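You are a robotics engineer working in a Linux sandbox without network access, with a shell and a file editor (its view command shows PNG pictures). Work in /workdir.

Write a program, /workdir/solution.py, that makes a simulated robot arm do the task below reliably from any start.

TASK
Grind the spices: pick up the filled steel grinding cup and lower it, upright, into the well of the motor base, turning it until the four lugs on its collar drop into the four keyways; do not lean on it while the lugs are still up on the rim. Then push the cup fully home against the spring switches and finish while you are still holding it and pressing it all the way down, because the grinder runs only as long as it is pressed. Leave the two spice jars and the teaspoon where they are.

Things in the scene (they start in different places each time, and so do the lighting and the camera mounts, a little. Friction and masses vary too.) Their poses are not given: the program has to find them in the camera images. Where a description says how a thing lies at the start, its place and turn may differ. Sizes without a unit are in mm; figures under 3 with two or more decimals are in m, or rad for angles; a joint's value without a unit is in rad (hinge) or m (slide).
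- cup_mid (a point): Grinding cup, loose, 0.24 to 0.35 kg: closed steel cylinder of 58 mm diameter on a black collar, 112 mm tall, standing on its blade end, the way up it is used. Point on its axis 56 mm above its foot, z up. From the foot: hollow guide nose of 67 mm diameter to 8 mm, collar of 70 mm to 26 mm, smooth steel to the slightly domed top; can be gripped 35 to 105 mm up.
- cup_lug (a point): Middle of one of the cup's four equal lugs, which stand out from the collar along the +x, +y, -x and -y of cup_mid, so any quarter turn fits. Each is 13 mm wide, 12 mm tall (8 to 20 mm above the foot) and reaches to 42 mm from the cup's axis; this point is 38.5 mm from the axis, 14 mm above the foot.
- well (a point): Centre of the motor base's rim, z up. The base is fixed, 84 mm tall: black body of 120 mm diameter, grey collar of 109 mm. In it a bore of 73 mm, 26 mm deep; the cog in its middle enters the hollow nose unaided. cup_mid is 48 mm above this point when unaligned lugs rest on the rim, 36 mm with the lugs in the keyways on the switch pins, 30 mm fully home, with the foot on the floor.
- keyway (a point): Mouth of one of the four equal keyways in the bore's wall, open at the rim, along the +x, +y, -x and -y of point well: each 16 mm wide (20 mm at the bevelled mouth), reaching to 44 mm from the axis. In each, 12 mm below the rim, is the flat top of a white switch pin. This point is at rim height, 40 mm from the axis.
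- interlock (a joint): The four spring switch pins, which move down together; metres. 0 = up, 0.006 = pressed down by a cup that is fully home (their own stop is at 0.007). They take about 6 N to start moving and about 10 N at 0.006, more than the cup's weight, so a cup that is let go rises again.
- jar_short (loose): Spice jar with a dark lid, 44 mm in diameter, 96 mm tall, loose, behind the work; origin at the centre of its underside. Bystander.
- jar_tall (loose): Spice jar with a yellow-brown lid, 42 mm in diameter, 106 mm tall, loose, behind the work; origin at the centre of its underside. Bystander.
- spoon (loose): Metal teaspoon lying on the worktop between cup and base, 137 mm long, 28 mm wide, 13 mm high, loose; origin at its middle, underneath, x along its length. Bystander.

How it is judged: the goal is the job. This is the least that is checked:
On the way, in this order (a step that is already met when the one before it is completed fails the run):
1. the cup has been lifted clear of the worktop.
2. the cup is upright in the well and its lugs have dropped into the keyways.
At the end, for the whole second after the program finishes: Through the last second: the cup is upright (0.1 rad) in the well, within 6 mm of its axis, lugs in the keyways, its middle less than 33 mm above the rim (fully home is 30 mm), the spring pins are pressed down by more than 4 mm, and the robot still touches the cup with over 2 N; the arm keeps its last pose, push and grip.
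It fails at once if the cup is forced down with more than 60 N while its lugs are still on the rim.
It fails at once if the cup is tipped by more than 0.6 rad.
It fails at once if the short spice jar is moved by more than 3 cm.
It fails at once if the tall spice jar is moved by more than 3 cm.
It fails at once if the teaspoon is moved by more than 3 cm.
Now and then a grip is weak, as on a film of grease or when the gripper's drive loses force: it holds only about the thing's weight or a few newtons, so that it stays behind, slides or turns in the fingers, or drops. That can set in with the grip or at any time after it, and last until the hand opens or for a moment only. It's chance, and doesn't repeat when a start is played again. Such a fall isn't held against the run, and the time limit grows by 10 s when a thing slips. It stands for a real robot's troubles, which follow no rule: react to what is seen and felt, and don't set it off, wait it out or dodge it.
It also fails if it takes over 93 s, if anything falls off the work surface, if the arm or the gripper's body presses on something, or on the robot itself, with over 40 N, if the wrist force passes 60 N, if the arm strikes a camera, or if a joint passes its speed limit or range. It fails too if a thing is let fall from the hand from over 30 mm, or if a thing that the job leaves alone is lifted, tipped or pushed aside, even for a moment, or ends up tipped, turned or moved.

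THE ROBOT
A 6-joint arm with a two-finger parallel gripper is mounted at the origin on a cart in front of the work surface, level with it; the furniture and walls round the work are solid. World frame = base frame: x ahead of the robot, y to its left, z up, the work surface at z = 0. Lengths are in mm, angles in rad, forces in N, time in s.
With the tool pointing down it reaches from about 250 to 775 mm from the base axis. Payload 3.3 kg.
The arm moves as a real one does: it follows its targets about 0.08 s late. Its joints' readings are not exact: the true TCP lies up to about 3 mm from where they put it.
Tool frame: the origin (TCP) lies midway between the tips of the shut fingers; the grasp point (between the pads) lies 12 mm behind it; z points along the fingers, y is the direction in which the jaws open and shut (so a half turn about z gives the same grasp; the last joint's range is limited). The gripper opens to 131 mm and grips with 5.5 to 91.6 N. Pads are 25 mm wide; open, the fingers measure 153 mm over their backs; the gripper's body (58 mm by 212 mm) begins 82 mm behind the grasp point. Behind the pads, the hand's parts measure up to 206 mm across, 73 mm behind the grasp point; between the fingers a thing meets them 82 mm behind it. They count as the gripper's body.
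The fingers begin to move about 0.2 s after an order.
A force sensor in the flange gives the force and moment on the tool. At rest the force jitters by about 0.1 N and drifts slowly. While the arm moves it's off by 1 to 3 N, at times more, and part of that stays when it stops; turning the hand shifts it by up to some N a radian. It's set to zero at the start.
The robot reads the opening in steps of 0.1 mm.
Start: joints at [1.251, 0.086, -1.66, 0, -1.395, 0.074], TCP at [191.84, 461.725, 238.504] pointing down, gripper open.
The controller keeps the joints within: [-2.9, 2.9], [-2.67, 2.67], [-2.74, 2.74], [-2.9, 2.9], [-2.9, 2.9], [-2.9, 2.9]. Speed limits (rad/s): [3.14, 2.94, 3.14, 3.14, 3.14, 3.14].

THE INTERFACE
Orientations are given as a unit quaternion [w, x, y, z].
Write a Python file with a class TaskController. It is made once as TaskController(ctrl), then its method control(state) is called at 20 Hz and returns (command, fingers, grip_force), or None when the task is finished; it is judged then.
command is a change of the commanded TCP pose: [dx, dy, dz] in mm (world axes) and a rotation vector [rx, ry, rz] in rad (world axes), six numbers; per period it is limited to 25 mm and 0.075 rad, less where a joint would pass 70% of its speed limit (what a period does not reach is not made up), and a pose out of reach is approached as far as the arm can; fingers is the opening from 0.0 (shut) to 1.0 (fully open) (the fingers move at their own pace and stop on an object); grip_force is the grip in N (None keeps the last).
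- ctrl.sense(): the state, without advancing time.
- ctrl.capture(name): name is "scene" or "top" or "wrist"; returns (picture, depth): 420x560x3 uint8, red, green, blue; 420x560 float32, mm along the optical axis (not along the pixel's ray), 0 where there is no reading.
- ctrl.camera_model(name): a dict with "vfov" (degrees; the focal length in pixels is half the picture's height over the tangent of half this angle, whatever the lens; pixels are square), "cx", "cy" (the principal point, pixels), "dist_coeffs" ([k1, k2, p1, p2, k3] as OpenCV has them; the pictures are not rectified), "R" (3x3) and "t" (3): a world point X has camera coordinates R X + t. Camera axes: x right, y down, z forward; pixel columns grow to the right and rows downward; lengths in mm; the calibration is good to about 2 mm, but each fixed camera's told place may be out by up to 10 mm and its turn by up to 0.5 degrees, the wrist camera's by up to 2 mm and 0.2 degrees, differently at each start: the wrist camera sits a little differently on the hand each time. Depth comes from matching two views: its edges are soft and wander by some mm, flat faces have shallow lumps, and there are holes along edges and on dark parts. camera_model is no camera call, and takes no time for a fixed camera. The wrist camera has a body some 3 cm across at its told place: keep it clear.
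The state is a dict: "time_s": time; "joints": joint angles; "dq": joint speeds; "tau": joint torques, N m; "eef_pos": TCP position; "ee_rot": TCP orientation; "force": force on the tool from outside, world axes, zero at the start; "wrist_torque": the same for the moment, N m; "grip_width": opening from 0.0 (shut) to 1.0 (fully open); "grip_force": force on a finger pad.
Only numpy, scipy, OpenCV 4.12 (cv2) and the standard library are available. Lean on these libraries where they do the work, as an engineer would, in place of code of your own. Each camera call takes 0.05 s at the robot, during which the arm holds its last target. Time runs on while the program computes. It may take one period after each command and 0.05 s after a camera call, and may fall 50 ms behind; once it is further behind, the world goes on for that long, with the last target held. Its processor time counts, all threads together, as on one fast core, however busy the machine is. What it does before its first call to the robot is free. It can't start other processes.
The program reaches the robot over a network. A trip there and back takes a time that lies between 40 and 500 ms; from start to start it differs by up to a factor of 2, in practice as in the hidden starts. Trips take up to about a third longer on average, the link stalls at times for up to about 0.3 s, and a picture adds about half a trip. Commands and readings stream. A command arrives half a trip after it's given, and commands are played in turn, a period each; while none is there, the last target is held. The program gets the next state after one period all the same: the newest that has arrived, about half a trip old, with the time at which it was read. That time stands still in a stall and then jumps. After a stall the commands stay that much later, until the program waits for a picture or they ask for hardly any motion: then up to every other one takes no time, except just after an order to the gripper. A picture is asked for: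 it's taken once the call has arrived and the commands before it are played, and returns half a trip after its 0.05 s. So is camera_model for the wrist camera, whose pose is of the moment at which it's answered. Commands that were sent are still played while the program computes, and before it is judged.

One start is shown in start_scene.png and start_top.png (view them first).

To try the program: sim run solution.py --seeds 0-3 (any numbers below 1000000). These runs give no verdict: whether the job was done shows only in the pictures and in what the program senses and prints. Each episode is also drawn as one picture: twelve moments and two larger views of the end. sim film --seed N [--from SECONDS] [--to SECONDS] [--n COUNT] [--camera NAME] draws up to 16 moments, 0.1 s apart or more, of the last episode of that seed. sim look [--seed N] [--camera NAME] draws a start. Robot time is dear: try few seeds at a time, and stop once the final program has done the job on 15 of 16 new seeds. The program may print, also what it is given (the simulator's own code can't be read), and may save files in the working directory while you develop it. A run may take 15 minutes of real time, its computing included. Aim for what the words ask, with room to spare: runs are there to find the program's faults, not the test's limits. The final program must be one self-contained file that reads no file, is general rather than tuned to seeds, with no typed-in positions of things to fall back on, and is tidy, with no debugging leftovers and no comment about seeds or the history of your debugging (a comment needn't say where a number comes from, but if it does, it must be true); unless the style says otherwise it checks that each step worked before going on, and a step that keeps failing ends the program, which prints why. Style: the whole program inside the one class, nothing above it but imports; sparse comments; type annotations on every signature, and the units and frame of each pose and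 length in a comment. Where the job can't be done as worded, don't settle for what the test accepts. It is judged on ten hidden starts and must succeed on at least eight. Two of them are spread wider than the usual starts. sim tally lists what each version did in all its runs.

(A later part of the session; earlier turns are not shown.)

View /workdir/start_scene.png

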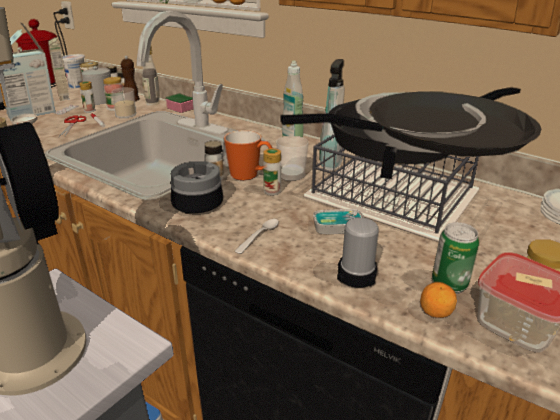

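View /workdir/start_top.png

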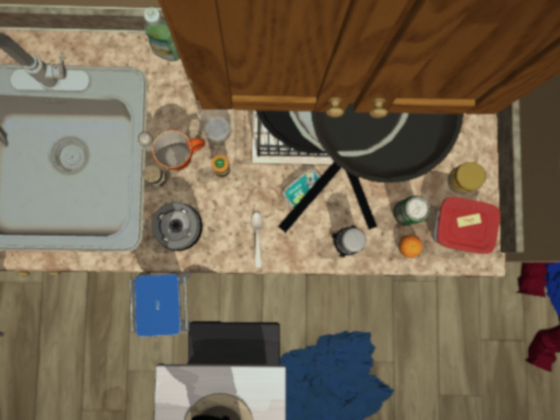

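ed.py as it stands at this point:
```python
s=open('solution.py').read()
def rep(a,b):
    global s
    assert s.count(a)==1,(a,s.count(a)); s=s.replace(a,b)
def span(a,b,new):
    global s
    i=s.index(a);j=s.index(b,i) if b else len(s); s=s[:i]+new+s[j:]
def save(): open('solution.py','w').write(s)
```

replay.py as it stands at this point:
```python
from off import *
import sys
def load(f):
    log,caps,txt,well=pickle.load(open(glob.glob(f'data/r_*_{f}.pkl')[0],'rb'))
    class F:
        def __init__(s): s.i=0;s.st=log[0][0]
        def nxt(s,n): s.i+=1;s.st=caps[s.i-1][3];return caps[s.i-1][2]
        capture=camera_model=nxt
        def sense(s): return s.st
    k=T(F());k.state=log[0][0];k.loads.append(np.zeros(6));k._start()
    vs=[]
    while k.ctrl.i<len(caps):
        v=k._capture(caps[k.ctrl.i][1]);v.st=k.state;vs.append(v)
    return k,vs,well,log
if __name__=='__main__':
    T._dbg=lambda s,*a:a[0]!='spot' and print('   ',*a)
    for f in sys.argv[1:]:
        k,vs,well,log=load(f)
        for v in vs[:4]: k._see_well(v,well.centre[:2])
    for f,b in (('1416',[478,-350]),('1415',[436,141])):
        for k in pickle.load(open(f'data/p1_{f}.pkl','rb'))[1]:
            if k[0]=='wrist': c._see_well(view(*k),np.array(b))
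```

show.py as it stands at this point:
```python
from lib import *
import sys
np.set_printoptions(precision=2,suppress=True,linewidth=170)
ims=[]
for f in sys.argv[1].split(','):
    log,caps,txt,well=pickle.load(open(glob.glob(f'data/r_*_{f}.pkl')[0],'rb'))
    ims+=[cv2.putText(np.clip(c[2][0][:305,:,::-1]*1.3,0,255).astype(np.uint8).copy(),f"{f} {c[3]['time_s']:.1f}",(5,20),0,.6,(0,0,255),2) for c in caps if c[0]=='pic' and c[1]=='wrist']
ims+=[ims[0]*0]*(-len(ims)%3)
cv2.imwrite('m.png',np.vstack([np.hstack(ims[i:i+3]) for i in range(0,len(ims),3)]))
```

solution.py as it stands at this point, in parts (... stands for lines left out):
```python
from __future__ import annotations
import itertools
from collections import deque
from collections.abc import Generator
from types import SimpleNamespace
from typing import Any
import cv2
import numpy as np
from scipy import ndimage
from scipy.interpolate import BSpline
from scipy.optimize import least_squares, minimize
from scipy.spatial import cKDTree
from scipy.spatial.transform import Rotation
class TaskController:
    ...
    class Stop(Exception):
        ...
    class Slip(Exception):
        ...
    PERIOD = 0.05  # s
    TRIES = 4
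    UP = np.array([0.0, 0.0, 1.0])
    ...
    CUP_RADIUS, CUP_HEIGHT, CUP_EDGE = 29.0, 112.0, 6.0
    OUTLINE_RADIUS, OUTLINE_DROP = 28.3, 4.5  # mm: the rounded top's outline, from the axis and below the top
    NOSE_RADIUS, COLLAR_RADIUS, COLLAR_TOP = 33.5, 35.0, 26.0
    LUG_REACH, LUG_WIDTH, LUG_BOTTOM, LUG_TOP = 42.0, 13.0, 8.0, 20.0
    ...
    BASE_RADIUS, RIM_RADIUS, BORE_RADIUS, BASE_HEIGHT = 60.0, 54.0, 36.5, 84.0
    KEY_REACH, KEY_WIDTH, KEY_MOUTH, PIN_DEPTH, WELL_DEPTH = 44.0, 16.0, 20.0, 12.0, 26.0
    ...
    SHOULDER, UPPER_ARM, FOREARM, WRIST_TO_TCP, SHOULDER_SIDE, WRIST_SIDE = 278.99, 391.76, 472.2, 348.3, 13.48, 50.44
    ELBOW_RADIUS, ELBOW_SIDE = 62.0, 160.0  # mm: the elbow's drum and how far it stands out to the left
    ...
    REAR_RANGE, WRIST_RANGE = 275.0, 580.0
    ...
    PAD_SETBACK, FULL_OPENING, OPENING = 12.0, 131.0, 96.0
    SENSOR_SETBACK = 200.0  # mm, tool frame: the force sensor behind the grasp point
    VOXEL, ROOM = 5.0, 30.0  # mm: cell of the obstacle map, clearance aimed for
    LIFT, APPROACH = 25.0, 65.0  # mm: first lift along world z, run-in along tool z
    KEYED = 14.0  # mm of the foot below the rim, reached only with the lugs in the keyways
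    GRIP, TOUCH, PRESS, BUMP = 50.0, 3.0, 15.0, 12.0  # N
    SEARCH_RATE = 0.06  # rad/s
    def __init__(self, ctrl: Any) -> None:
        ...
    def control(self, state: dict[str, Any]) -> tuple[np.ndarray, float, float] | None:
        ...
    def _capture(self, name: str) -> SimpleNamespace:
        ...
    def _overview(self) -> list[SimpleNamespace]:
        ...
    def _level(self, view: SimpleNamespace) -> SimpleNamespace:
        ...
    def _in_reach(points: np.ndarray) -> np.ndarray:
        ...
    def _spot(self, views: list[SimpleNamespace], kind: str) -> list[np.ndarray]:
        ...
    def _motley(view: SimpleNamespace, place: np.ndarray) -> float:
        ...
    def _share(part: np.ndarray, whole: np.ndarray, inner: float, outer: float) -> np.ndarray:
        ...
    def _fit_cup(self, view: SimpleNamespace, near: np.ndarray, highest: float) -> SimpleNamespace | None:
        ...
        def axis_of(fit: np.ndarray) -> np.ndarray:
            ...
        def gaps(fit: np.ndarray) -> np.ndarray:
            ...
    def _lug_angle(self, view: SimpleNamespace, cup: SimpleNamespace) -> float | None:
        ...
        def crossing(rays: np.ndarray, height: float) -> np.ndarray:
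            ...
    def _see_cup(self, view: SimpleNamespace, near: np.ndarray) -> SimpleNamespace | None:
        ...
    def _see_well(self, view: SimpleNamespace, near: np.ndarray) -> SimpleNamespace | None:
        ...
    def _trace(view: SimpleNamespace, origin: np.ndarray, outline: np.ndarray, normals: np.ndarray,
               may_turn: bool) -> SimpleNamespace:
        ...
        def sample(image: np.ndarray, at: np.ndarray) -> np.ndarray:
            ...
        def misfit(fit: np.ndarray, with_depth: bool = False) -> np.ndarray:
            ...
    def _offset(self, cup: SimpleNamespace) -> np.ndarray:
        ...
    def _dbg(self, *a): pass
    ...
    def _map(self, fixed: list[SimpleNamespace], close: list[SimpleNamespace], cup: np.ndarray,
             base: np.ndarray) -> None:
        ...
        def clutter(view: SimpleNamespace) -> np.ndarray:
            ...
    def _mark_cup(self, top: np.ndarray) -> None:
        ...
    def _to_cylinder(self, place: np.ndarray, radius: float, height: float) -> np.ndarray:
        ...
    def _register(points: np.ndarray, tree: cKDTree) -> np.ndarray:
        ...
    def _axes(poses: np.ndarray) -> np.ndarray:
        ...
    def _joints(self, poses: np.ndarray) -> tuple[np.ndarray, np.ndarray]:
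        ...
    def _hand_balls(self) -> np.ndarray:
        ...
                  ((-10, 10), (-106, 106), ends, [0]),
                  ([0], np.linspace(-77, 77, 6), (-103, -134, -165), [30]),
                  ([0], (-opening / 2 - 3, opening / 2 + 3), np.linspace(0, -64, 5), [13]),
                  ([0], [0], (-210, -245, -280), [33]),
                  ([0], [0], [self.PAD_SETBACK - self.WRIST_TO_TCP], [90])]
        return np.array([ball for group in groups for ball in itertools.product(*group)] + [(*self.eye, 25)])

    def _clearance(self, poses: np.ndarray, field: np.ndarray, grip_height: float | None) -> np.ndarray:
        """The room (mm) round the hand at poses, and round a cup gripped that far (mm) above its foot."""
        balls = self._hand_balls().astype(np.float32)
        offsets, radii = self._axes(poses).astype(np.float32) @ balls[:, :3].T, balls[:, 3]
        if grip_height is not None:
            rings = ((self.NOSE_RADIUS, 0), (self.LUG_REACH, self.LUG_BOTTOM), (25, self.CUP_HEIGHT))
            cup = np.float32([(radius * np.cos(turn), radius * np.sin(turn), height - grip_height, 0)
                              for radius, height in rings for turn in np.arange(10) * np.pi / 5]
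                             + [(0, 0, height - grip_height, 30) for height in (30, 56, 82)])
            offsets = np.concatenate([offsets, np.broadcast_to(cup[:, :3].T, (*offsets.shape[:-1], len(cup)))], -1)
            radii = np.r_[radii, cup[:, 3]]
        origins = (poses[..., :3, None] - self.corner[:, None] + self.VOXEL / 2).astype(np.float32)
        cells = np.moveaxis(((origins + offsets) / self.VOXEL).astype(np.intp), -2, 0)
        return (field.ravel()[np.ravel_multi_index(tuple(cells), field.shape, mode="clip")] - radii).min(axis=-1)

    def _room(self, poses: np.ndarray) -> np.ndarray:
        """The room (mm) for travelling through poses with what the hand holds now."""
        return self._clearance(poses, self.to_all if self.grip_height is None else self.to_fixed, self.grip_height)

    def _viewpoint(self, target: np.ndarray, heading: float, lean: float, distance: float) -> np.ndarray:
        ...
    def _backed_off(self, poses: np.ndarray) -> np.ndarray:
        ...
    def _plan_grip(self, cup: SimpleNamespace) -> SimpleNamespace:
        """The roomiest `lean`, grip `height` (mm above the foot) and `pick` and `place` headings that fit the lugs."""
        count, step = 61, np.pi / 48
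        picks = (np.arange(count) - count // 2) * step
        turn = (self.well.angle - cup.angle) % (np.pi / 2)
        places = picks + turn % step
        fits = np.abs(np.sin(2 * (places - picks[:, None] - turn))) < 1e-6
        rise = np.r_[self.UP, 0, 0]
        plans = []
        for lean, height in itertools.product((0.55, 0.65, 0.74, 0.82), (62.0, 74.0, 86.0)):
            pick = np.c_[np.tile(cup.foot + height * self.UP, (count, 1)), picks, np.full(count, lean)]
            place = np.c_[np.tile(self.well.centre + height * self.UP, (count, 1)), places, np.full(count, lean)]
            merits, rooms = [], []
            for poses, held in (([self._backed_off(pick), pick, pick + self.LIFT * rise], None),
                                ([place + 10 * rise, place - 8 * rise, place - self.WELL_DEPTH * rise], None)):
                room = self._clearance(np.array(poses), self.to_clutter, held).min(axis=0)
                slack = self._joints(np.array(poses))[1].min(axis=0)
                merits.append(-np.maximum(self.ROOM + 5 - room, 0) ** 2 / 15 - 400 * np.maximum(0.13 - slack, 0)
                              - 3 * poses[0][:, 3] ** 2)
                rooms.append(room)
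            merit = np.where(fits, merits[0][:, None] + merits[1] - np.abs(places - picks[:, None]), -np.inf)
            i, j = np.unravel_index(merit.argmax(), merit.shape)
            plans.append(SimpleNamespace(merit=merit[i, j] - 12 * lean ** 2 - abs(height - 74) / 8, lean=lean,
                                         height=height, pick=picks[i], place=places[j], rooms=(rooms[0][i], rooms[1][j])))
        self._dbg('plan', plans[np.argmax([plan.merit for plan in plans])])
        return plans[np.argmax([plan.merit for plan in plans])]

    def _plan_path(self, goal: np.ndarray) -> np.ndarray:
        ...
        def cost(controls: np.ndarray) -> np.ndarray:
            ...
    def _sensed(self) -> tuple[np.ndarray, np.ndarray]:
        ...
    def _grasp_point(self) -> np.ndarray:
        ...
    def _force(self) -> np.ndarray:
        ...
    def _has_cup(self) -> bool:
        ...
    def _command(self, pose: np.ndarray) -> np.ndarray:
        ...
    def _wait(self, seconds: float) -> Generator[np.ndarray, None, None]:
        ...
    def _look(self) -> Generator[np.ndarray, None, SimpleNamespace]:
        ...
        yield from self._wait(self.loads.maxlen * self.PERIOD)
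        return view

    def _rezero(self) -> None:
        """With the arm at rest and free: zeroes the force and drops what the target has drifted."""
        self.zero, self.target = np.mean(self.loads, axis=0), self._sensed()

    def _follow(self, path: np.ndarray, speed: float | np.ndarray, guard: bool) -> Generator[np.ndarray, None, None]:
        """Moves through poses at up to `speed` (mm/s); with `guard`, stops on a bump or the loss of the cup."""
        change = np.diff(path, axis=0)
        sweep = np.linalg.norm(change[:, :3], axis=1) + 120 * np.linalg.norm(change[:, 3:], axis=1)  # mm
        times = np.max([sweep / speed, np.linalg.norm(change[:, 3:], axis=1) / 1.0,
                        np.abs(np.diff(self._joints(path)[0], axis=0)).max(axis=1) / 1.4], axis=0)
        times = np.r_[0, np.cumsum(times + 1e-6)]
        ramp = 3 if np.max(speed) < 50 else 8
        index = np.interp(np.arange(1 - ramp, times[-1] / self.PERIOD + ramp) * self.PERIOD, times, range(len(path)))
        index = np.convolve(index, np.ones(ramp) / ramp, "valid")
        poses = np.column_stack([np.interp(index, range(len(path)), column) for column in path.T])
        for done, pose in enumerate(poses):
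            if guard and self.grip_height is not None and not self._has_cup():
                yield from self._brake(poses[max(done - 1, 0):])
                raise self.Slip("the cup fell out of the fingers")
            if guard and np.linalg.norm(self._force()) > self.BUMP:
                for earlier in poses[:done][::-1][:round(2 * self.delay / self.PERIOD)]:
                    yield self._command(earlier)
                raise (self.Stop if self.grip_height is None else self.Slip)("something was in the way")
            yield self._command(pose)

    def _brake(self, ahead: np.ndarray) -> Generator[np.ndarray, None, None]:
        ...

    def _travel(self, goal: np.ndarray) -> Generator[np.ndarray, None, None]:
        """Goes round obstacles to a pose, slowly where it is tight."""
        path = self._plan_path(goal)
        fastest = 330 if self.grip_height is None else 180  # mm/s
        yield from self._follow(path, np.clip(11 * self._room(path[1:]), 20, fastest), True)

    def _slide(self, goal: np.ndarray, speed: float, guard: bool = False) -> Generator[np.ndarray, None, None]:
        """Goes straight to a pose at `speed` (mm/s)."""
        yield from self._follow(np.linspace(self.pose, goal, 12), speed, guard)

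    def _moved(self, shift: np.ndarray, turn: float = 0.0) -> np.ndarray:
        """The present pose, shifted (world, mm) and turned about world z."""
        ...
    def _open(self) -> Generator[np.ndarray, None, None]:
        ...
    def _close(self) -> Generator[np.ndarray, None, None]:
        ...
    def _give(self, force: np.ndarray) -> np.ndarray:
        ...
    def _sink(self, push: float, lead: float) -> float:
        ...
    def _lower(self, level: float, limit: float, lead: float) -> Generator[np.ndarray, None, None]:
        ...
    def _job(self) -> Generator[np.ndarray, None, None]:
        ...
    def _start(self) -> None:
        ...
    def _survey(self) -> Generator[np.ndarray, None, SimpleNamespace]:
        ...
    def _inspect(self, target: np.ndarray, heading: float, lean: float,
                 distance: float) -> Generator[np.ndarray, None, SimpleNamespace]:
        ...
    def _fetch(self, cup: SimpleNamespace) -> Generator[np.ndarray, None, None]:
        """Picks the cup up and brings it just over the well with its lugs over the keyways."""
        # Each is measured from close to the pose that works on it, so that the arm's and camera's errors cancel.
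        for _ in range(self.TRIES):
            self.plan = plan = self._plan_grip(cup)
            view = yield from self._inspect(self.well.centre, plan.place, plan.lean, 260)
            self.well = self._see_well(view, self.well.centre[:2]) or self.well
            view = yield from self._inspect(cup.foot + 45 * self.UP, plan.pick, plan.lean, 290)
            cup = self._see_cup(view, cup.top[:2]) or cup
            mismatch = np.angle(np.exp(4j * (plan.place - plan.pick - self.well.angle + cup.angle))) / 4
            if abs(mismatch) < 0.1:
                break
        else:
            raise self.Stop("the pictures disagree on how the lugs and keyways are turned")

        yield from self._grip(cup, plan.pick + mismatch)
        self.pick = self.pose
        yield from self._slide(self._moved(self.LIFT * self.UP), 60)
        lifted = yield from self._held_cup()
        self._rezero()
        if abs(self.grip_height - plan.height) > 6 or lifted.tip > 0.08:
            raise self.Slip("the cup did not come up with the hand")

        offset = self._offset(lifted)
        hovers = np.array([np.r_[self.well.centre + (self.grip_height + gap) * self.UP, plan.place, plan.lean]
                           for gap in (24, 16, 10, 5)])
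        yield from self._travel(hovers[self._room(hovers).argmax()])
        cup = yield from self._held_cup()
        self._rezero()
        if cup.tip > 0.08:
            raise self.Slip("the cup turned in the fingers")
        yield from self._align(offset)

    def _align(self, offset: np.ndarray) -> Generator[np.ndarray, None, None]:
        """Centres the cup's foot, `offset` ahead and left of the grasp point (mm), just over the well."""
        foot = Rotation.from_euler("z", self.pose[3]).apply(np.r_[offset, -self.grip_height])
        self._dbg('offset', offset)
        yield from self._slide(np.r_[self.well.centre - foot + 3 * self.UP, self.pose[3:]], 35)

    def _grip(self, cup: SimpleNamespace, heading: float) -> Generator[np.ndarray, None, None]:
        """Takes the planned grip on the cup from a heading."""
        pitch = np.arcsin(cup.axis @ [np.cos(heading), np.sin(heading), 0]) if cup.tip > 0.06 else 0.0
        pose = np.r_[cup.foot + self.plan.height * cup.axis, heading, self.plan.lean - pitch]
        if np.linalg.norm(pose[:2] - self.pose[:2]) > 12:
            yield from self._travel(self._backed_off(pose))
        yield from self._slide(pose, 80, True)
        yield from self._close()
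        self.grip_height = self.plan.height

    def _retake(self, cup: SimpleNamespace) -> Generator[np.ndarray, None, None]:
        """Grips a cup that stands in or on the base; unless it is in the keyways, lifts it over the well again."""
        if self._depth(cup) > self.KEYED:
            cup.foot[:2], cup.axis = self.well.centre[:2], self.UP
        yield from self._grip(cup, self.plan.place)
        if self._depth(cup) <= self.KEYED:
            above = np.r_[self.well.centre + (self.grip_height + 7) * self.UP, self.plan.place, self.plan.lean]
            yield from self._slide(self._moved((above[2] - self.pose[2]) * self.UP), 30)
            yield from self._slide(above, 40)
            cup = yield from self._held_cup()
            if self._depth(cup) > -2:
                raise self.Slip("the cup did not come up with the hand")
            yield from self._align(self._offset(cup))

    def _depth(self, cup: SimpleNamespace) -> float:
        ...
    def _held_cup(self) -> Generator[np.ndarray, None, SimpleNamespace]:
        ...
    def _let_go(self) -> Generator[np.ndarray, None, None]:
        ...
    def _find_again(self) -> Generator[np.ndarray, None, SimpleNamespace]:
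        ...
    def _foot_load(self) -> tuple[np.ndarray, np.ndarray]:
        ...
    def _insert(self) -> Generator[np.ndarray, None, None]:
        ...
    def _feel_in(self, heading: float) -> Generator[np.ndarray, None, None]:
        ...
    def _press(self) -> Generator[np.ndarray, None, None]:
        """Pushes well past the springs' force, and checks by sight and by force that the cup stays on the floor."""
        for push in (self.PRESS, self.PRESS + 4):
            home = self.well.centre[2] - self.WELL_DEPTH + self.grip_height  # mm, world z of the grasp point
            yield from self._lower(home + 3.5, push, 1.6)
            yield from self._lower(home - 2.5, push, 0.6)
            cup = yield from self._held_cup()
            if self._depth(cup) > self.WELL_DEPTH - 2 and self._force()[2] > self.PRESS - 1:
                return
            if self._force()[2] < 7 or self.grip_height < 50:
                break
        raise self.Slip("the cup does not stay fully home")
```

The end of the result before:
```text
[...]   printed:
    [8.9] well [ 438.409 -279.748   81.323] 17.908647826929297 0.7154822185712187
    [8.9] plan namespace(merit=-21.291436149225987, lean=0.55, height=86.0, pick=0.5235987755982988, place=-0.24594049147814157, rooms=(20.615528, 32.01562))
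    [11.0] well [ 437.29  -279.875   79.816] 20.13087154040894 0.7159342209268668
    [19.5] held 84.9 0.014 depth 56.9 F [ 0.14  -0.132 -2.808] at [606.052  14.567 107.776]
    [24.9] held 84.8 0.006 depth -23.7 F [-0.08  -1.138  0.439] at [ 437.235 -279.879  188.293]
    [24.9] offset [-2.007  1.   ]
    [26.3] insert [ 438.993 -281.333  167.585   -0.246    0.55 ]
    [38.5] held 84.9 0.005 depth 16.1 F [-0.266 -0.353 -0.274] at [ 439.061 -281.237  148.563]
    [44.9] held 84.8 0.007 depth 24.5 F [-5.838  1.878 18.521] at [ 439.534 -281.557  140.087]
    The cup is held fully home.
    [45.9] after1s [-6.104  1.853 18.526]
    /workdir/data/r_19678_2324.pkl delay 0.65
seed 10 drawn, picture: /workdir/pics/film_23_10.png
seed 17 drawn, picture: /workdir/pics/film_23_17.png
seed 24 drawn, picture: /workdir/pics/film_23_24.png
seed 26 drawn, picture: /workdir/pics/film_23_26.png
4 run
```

```bash
cd /workdir; python3 - <<'E'
from ed import *
span("        hovers = np.array(","        cup = yield from self._held_cup()","        yield from self._travel(self._hover())\n")
rep("    def _align(",'''    def _hover(self) -> np.ndarray:
        """The pose that holds the cup as nearly over the well as things overhead allow."""
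        options = np.array(list(itertools.product((0, 15, 30, 45, 60, 80), (-0.8, 0, 0.8), (24, 16, 10, 6))))
        back, way, gap = options.T  # mm from the well's axis, rad from the heading, mm above the rim
        shift = np.c_[-back * np.cos(self.plan.place + way), -back * np.sin(self.plan.place + way), gap]
        poses = np.r_[self.well.centre + self.grip_height * self.UP, self.plan.place, self.plan.lean]
        poses = poses + np.pad(shift, ((0, 0), (0, 2)))
        room = self._clearance(poses, self.to_clutter, self.grip_height)
        merit = np.minimum(room, gap) - 5 * np.maximum(10 - room, 0) - 0.5 * back
        return poses[np.argmax(merit - 1000 * np.maximum(0.04 - self._joints(poses)[1], 0))]

    def _align(''')
rep("""        yield from self._slide(np.r_[self.well.centre - foot + 3 * self.UP, self.pose[3:]], 35)
""","""        shift = self.well.centre - foot + 3 * self.UP - self.pose[:3]
        if np.linalg.norm(shift[:2]) < 9:
            yield from self._slide(self._moved(shift), 35)
        else:
            print("Something hangs low over the well: going in by touch.")
            yield from self._slide(self._moved(shift * self.UP), 35)
            yield from self._slide(self._moved(shift * [1, 1, 0]), 3 / self.delay, self.TOUCH + 2)
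""")
rep("speed: float | np.ndarray, guard: bool)","speed: float | np.ndarray, guard: float)")
rep("with `guard`, stops on a bump or the loss of the cup","a `guard` (N) stops it on a bump or a lost cup")
rep("> self.BUMP:","> guard:")
rep("fastest), True)","fastest), self.BUMP)")
rep("speed: float, guard: bool = False)","speed: float, guard: float = 0.0)")
rep("Goes straight to a pose at `speed` (mm/s).","Goes straight to a pose at `speed` (mm/s); `guard` (N) as in _follow.")
rep("self._slide(pose, 80, True)","self._slide(pose, 80, self.BUMP)")
rep("for push in (self.PRESS, self.PRESS + 4):","for push, tolerance in ((self.PRESS, 2.0), (self.PRESS + 5, 2.8)):  # N, mm")
rep("self.WELL_DEPTH - 2 and","self.WELL_DEPTH - tolerance and")
rep("""            for poses, held in (([self._backed_off(pick), pick, pick + self.LIFT * rise], None),
                                ([place + 10 * rise, place - 8 * rise, place - self.WELL_DEPTH * rise], None)):
                room = self._clearance(np.array(poses), self.to_clutter, held).min(axis=0)
""","""            for poses in ([self._backed_off(pick), pick, pick + self.LIFT * rise],
                          [place + 10 * rise, place - 8 * rise, place - self.WELL_DEPTH * rise]):
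                room = self._clearance(np.array(poses), self.to_clutter).min(axis=0)
""")
rep("field: np.ndarray, grip_height: float | None)","field: np.ndarray)")
rep("and round a cup gripped that far (mm) above its foot.","and round the cup if it is held, in one of the maps.")
rep("        if grip_height is not None:\n            rings","        if self.grip_height is not None:\n            rings")
rep("height - grip_height, 0)","height - self.grip_height, 0)")
rep("height - grip_height, 30)","height - self.grip_height, 30)")
rep("else self.to_fixed, self.grip_height)","else self.to_fixed)")
rep("self._clearance(poses, self.to_clutter, self.grip_height)","self._clearance(poses, self.to_clutter)")
save()
E
cat > stress.py <<'E'
from replay import *
from types import SimpleNamespace as NS
import sys
cv2.setNumThreads(1)
T._dbg=lambda s,*a:None
k,vs,well,log=load('2186');start=k.pose.copy()
for v in k.fixed+vs[:2]:
    for p,r in (((517,-261),60),((436,78),85)):
        v.solid=v.solid&~((np.linalg.norm(v.points[...,:2]-p,axis=2)<r)&(v.points[...,2]<135)&(v.points[...,2]>10))
rng=np.random.default_rng(int(sys.argv[1]))
for n in range(int(sys.argv[2])):
    while 1:
        L=rng.uniform([415,-20],[560,170]);R=rng.uniform([410,-370],[525,-110])
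        if np.linalg.norm(L-R)>220 and np.linalg.norm(L-[608,20])>100:break
    cu,b=(L,R) if n%2 else (R,L)
    k.grip_height=None;k.pose=start;k._map(k.fixed,vs[:2],cu,b)
    cup=NS(foot=np.r_[cu,0],angle=rng.uniform(0,1.57));k.well=NS(centre=np.r_[b,84],angle=0.)
    out=[]
    def go(g):
        k.state=log[0][0];k.zero=np.zeros(6);k._has_cup=lambda:True;P=[]
        for _ in k._travel(g):P.append(k.pose)
        P=np.array(P);out.append(f'{k._room(P).min():.0f}/{len(P)/20:.1f}s'+('!' if k._joints(P)[1].min()<0.02 else ''))
    try:
        go(k._viewpoint(np.r_[cu,60],-.1,.6,340));go(k._viewpoint(np.r_[b,60],-.1,.6,340))
        p=k.plan=k._plan_grip(cup)
        go(k._viewpoint(k.well.centre,p.place,p.lean,260));go(k._viewpoint(np.r_[cu,45],p.pick,p.lean,290))
        pick=np.r_[cu,p.height,p.pick,p.lean];go(k._backed_off(pick))
        k.grip_height=p.height;k.pose=pick+[0,0,25,0,0];h=k._hover();out.append(f'back {np.linalg.norm(h[:2]-b):.0f}');go(h)
    except k.Stop: out.append('FAIL')
    print(cu.round(),b.round(),p.lean,p.height,round(p.pick,2),round(p.place,2),np.round(p.rooms),*out)
E
for i in 1 2 3 4; do OMP_NUM_THREADS=1 python3 stress.py $i 20 > s$i.txt & done; wait; cat s?.txt; python3 show.py 2325,2320
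```

View /workdir/m.png

```text
[ 427. -123.] [489. 161.] 0.55 74.0 0.26 -0.23 [46. 83.] 53/2.9s 52/2.3s 54/0.6s 26/2.3s 23/0.5s back 0 25/2.5s
[476. 137.] [ 457. -227.] 0.55 86.0 0.07 0.02 [97. 30.] 94/2.1s 61/2.2s 54/0.7s 31/1.6s 29/0.6s back 0 25/2.8s
[ 448. -165.] [524.  82.] 0.65 74.0 0.26 -0.21 [43. 59.] 58/3.0s 50/1.6s 50/0.8s 29/2.5s 24/0.6s back 0 25/2.6s
[481.   5.] [ 456. -317.] 0.55 74.0 0.26 -0.15 [32. 38.] 72/2.5s 62/1.6s 53/0.6s 36/1.5s 23/0.5s back 30 23/2.6s
[ 472. -298.] [554. 118.] 0.65 74.0 0.13 -0.12 [33. 35.] 62/3.4s 35/1.9s 49/0.7s 30/2.5s 23/0.6s back 0 25/3.3s
[528.  96.] [ 515. -360.] 0.82 62.0 -0.46 0.28 [24.  4.] 93/2.3s 32/1.9s 30/1.0s 30/3.5s 30/0.6s back 30 13/6.0s
[ 507. -238.] [501.  29.] 0.82 62.0 0.0 -0.8 [34. 58.] 49/3.2s 46/2.1s 37/0.9s 37/3.2s 26/0.6s back 0 17/4.0s
[427. 142.] [ 509. -142.] 0.82 62.0 -0.52 -1.26 [112.  32.] 94/2.1s 62/1.9s 37/2.4s 31/1.6s 26/0.6s back 0 23/2.7s
[ 427. -245.] [532. 163.] 0.55 74.0 -0.07 0.1 [73. 75.] 68/3.2s 52/2.0s 53/0.8s 32/1.8s 24/0.5s back 0 25/3.0s
[476.  92.] [ 413. -195.] 0.55 74.0 -0.13 -0.0 [88. 70.] 94/2.3s 55/2.2s 53/0.7s 31/2.1s 23/0.6s back 0 25/2.2s
[ 486. -306.] [535. 148.] 0.82 74.0 0.2 0.56 [35. 54.] 66/3.4s 45/2.0s 37/2.2s 30/1.9s 27/0.6s back 0 25/3.5s
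[446. 138.] [ 417. -155.] 0.55 74.0 -0.13 -0.39 [112.  55.] 92/2.1s 58/2.4s 53/0.7s 32/1.9s 24/0.6s back 0 25/2.4s
[ 490. -324.] [469.  40.] 0.82 74.0 0.13 -0.49 [ 32. 106.] 47/3.5s 45/2.5s 37/0.8s 37/3.4s 27/0.6s back 0 25/4.5s
[416.  30.] [ 458. -342.] 0.55 74.0 -0.65 -0.08 [139.  31.] 93/2.5s 59/2.7s 54/0.6s 31/2.6s 25/0.6s back 30 20/3.2s
[ 485. -258.] [470. 118.] 0.55 62.0 -0.13 0.08 [ 28. 108.] 59/3.2s 61/2.2s 58/1.2s 33/1.6s 18/0.6s back 0 25/2.8s
[507. 134.] [ 449. -229.] 0.55 86.0 0.46 0.15 [71. 32.] 91/2.2s 66/2.1s 54/0.7s 25/1.6s 28/0.5s back 0 25/3.0s
[ 490. -337.] [452. 125.] 0.74 74.0 0.13 -0.46 [ 30. 100.] 51/3.5s 43/2.5s 45/0.7s 38/3.2s 25/0.6s back 0 25/4.0s
[476. 106.] [ 462. -218.] 0.65 74.0 -0.2 0.06 [83. 35.] 93/2.2s 60/2.2s 49/0.8s 28/2.6s 23/0.6s back 0 25/2.8s
[ 443. -288.] [431.  19.] 0.55 74.0 -0.07 -0.56 [ 54. 127.] 73/3.4s 61/2.5s 54/0.7s 34/2.5s 22/0.7s back 0 25/2.6s
[499. 165.] [ 499. -164.] 0.82 62.0 -0.2 0.18 [65. 26.] 92/2.1s 51/1.9s 38/1.3s 28/3.2s 25/0.6s back 15 23/4.8s
[ 504. -346.] [453.  37.] 0.82 74.0 -0.2 0.43 [23. 55.] 46/3.5s 35/2.5s 33/3.0s 37/1.7s 27/0.6s back 0 23/3.2s
[510.  87.] [ 427. -258.] 0.55 74.0 -0.26 0.26 [54. 37.] 91/2.4s 62/2.2s 53/0.8s 30/2.4s 22/0.5s back 0 25/2.9s
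[ 521. -192.] [476. 100.] 0.82 62.0 0.13 -0.48 [23. 76.] 37/3.1s 37/2.1s 38/0.8s 38/3.2s 26/0.6s back 0 15/4.0s
[543. 109.] [ 508. -202.] 0.82 62.0 0.65 0.02 [23. 17.] 93/2.3s 45/1.8s 39/1.1s 31/1.5s 29/0.6s back 0 12/3.0s
[ 509. -256.] [490.  93.] 0.82 62.0 0.0 -1.4 [30. 52.] 46/3.2s 39/2.2s 37/1.1s 37/3.6s 28/0.6s back 0 21/5.2s
[504. 138.] [ 467. -190.] 0.74 74.0 0.59 0.06 [68. 36.] 91/2.1s 57/1.9s 45/0.9s 36/1.5s 27/0.6s back 0 24/3.0s
[ 422. -360.] [491.  21.] 0.55 74.0 -0.26 0.21 [36. 40.] 76/3.5s 61/1.8s 44/0.9s 27/1.7s 23/0.5s back 0 25/3.1s
[481. 151.] [ 506. -270.] 0.82 62.0 -0.2 -0.15 [78.  8.] 93/2.1s 45/2.2s 38/0.8s 30/3.2s 26/0.6s back 0 7/4.7s
[ 457. -319.] [501. 126.] 0.55 74.0 0.13 -0.14 [42. 72.] 61/3.4s 55/2.4s 53/0.8s 30/2.3s 23/0.5s back 0 25/3.2s
[441.  95.] [ 423. -365.] 0.55 74.0 -0.33 -0.06 [111.  46.] 92/2.2s 56/2.6s 54/0.6s 27/2.5s 22/0.7s back 0 25/3.2s
[ 466. -209.] [429.  66.] 0.55 74.0 0.0 0.78 [35. 64.] 65/3.1s 63/2.4s 53/2.7s 34/1.4s 22/0.5s back 0 25/2.9s
[551. 123.] [ 476. -210.] 0.82 62.0 0.72 -0.08 [26. 34.] 94/2.3s 38/1.7s 38/0.9s 28/1.6s 28/0.6s back 0 17/3.0s
[ 517. -166.] [421.  36.] 0.82 74.0 -1.37 -1.39 [ 26. 107.] 48/3.0s 49/2.2s 37/1.0s 28/1.1s 27/0.6s back 0 14/1.9s
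[458. -18.] [ 505. -341.] 0.82 62.0 0.39 0.3 [54. 16.] 39/2.5s 47/1.5s 37/1.1s 33/1.4s 26/0.6s back 45 10/3.2s
[ 470. -368.] [471.  50.] 0.65 86.0 -0.07 -0.3 [ 27. 104.] 53/3.5s 50/2.5s 50/0.7s 40/2.6s 32/0.5s back 0 25/3.1s
[445.  64.] [ 445. -211.] 0.55 74.0 0.46 0.01 [83. 36.] 92/2.4s 65/2.4s 53/0.7s 41/1.4s 22/0.7s back 0 25/2.5s
[ 417. -316.] [547. 163.] 0.55 74.0 -0.33 0.36 [73. 50.] 61/3.4s 57/2.1s 54/1.3s 26/2.1s 24/0.5s back 0 25/3.8s
[512. 152.] [ 510. -164.] 0.74 62.0 -0.13 -1.78 [50. 23.] 92/2.1s 45/1.8s 30/2.6s 30/1.9s 24/0.6s back 0 16/3.4s
[ 422. -369.] [495.  35.] 0.55 74.0 -0.39 -0.25 [36. 71.] 74/3.5s 68/2.5s 53/0.8s 36/1.8s 24/0.5s back 0 25/2.9s
[450. 102.] [ 451. -189.] 0.55 74.0 0.46 0.32 [110.  33.] 91/2.2s 65/2.2s 53/0.9s 35/1.4s 23/0.8s back 0 25/2.5s
[ 502. -219.] [427.  25.] 0.74 62.0 -0.07 -1.78 [34. 84.] 54/3.1s 48/2.4s 45/1.2s 44/3.5s 25/0.6s back 0 15/4.3s
[478.  71.] [ 428. -179.] 0.55 74.0 -0.13 -0.31 [95. 42.] 92/2.4s 55/2.4s 53/0.8s 30/1.4s 23/0.6s back 0 25/2.1s
[ 460. -217.] [472.  78.] 0.55 74.0 -0.2 0.22 [40. 97.] 57/3.1s 70/2.2s 53/1.9s 29/1.4s 23/0.5s back 0 25/2.6s
[457. -20.] [ 522. -292.] 0.82 62.0 0.65 0.16 [46. -3.] 41/2.5s 32/1.4s 28/1.1s 30/1.4s 26/0.6s back 60 25/2.2s
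[ 453. -346.] [419. 114.] 0.55 74.0 0.13 0.66 [ 40. 120.] 65/3.5s 51/2.7s 53/2.6s 31/2.0s 22/0.5s back 0 25/3.6s
[523. 117.] [ 435. -154.] 0.55 74.0 -0.2 0.34 [38. 48.] 92/2.2s 48/2.0s 54/0.8s 33/2.3s 22/0.5s back 0 22/2.6s
[ 459. -173.] [514. 136.] 0.65 74.0 0.26 0.45 [33. 78.] 59/3.0s 48/2.1s 49/1.8s 31/1.4s 24/0.6s back 0 25/2.6s
[430. 141.] [ 455. -245.] 0.55 74.0 -1.31 0.03 [82. 31.] 93/2.1s 60/2.4s 54/0.7s 30/3.1s 25/0.5s back 0 25/3.8s
[ 480. -319.] [496.  56.] 0.74 74.0 0.07 -0.22 [36. 89.] 59/3.4s 50/2.4s 46/0.7s 38/2.9s 26/0.6s back 0 25/3.1s
[523. 123.] [ 475. -131.] 0.65 62.0 -0.26 -0.58 [32. 31.] 91/2.2s 45/1.9s 50/1.9s 24/1.3s 24/0.6s back 0 22/2.2s
[ 501. -165.] [503. 164.] 0.82 74.0 0.46 -1.2 [27. 37.] 60/3.0s 50/1.9s 38/1.3s 32/3.8s 27/0.6s back 0 19/4.8s
[469.  -4.] [ 432. -314.] 0.55 74.0 -0.26 -0.04 [77. 50.] 37/2.5s 39/1.4s 53/0.7s 30/2.4s 24/0.8s back 0 18/2.5s
[ 435. -228.] [555. 115.] 0.55 74.0 -0.2 0.27 [57. 37.] 68/3.1s 52/1.9s 53/1.1s 33/1.6s 23/0.5s back 0 25/3.0s
[423. 109.] [ 452. -217.] 0.55 74.0 -0.46 0.06 [116.  35.] 91/2.2s 60/2.4s 53/0.7s 31/2.5s 23/0.5s back 0 25/2.8s
[ 474. -318.] [512.  79.] 0.65 74.0 -0.26 0.53 [38. 54.] 64/3.5s 52/2.2s 48/2.2s 33/1.8s 24/0.5s back 0 25/3.5s
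[433.  71.] [ 472. -169.] 0.65 62.0 -0.46 0.49 [112.  35.] 91/2.4s 66/2.1s 35/1.2s 35/3.0s 23/0.7s back 0 25/3.2s
[ 434. -177.] [418.  80.] 0.55 74.0 0.13 -0.48 [ 40. 138.] 65/3.0s 50/2.7s 54/0.7s 30/2.5s 23/0.5s back 0 21/2.7s
[470. 153.] [ 455. -279.] 0.55 62.0 -1.18 -0.15 [50. 32.] 93/2.1s 62/2.4s 53/0.7s 28/3.0s 19/0.6s back 0 21/3.8s
[ 519. -151.] [497. 121.] 0.82 74.0 -1.24 -0.84 [37. 47.] 45/3.0s 51/1.8s 36/0.9s 28/1.4s 27/0.6s back 0 17/2.4s
[533. 136.] [ 439. -245.] 0.55 74.0 0.52 -0.01 [47. 41.] 93/2.2s 55/2.1s 53/0.7s 38/1.8s 23/0.7s back 0 15/3.1s
[ 502. -325.] [503.  52.] 0.82 62.0 0.2 0.4 [31. 50.] 52/3.5s 41/2.3s 38/2.6s 32/1.6s 26/0.6s back 0 23/3.2s
[494. 151.] [ 465. -258.] 0.74 62.0 -0.39 -0.06 [54. 31.] 93/2.1s 56/2.1s 46/0.8s 33/3.0s 24/0.6s back 0 25/3.6s
[ 491. -125.] [441.  96.] 0.74 74.0 -0.92 -0.39 [ 33. 117.] 45/2.9s 51/2.2s 45/0.7s 33/1.1s 24/0.6s back 0 25/2.2s
[434.  75.] [ 467. -240.] 0.74 74.0 -1.57 0.07 [48. 32.] 91/2.4s 60/2.4s 46/0.9s 32/3.6s 26/0.6s back 0 25/4.2s
[ 470. -203.] [466.  23.] 0.65 74.0 0.07 0.16 [36. 45.] 43/3.1s 66/2.2s 42/2.5s 32/1.2s 25/0.7s back 0 25/2.4s
[499.  31.] [ 517. -242.] 0.82 62.0 -0.59 -0.08 [63.  5.] 92/2.5s 35/2.1s 37/0.9s 36/3.3s 26/0.6s back 15 10/4.0s
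[ 452. -326.] [443.  67.] 0.55 74.0 0.0 -0.35 [ 43. 129.] 79/3.5s 59/2.6s 53/0.7s 36/2.5s 23/0.5s back 0 25/3.0s
[555. 148.] [ 454. -178.] 0.55 74.0 0.52 0.46 [32. 36.] 92/2.2s 46/1.7s 44/1.1s 34/1.5s 23/0.5s back 0 21/2.8s
[ 522. -258.] [470.  46.] 0.82 62.0 -0.07 -0.85 [26. 89.] 32/3.3s 32/2.3s 38/0.8s 38/3.4s 27/0.6s back 0 21/5.5s
[554. 152.] [ 455. -290.] 0.55 62.0 -0.07 0.24 [23. 20.] 93/2.2s 45/2.0s 53/0.8s 29/2.4s 18/0.6s back 15 21/3.2s
[ 418. -188.] [449.  76.] 0.55 74.0 -0.2 0.55 [51. 82.] 68/3.0s 57/2.4s 53/2.4s 36/1.4s 23/0.5s back 0 25/2.7s
[487.  44.] [ 483. -222.] 0.82 74.0 -0.59 0.01 [81. 30.] 93/2.4s 61/1.4s 39/1.1s 30/3.2s 28/0.6s back 0 25/4.1s
[ 418. -270.] [424.  23.] 0.55 74.0 -0.33 0.49 [65. 54.] 75/3.3s 65/2.6s 46/2.7s 29/1.5s 24/0.5s back 0 25/2.9s
[431. 107.] [ 466. -240.] 0.65 74.0 -0.59 0.04 [106.  30.] 93/2.2s 60/2.4s 49/0.8s 34/2.9s 24/0.6s back 0 25/3.1s
[ 431. -296.] [470. 120.] 0.55 74.0 0.26 -0.2 [54. 95.] 67/3.4s 62/2.4s 54/0.7s 29/2.5s 23/0.5s back 0 25/3.1s
[475. 152.] [ 503. -156.] 0.82 62.0 -0.26 0.32 [79. 24.] 92/2.1s 50/1.9s 37/1.4s 27/3.5s 27/0.6s back 0 16/4.4s
[ 508. -281.] [468.  85.] 0.82 62.0 0.13 0.53 [27. 85.] 47/3.4s 44/2.3s 37/2.8s 34/1.6s 26/0.6s back 0 23/3.0s
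[501.  80.] [ 482. -244.] 0.74 86.0 -1.37 0.02 [26. 20.] 93/2.4s 51/2.2s 46/0.9s 28/3.5s 30/0.6s back 0 21/4.0s
[ 506. -278.] [545. 164.] 0.82 62.0 0.07 0.64 [30. 36.] 47/3.3s 41/2.0s 37/2.4s 31/1.9s 29/0.6s back 0 25/3.5s
[493. 138.] [ 524. -187.] 0.82 62.0 -0.46 -1.77 [48. 16.] 94/2.2s 38/2.0s 34/2.8s 31/1.9s 26/0.6s back 0 10/3.4s
```

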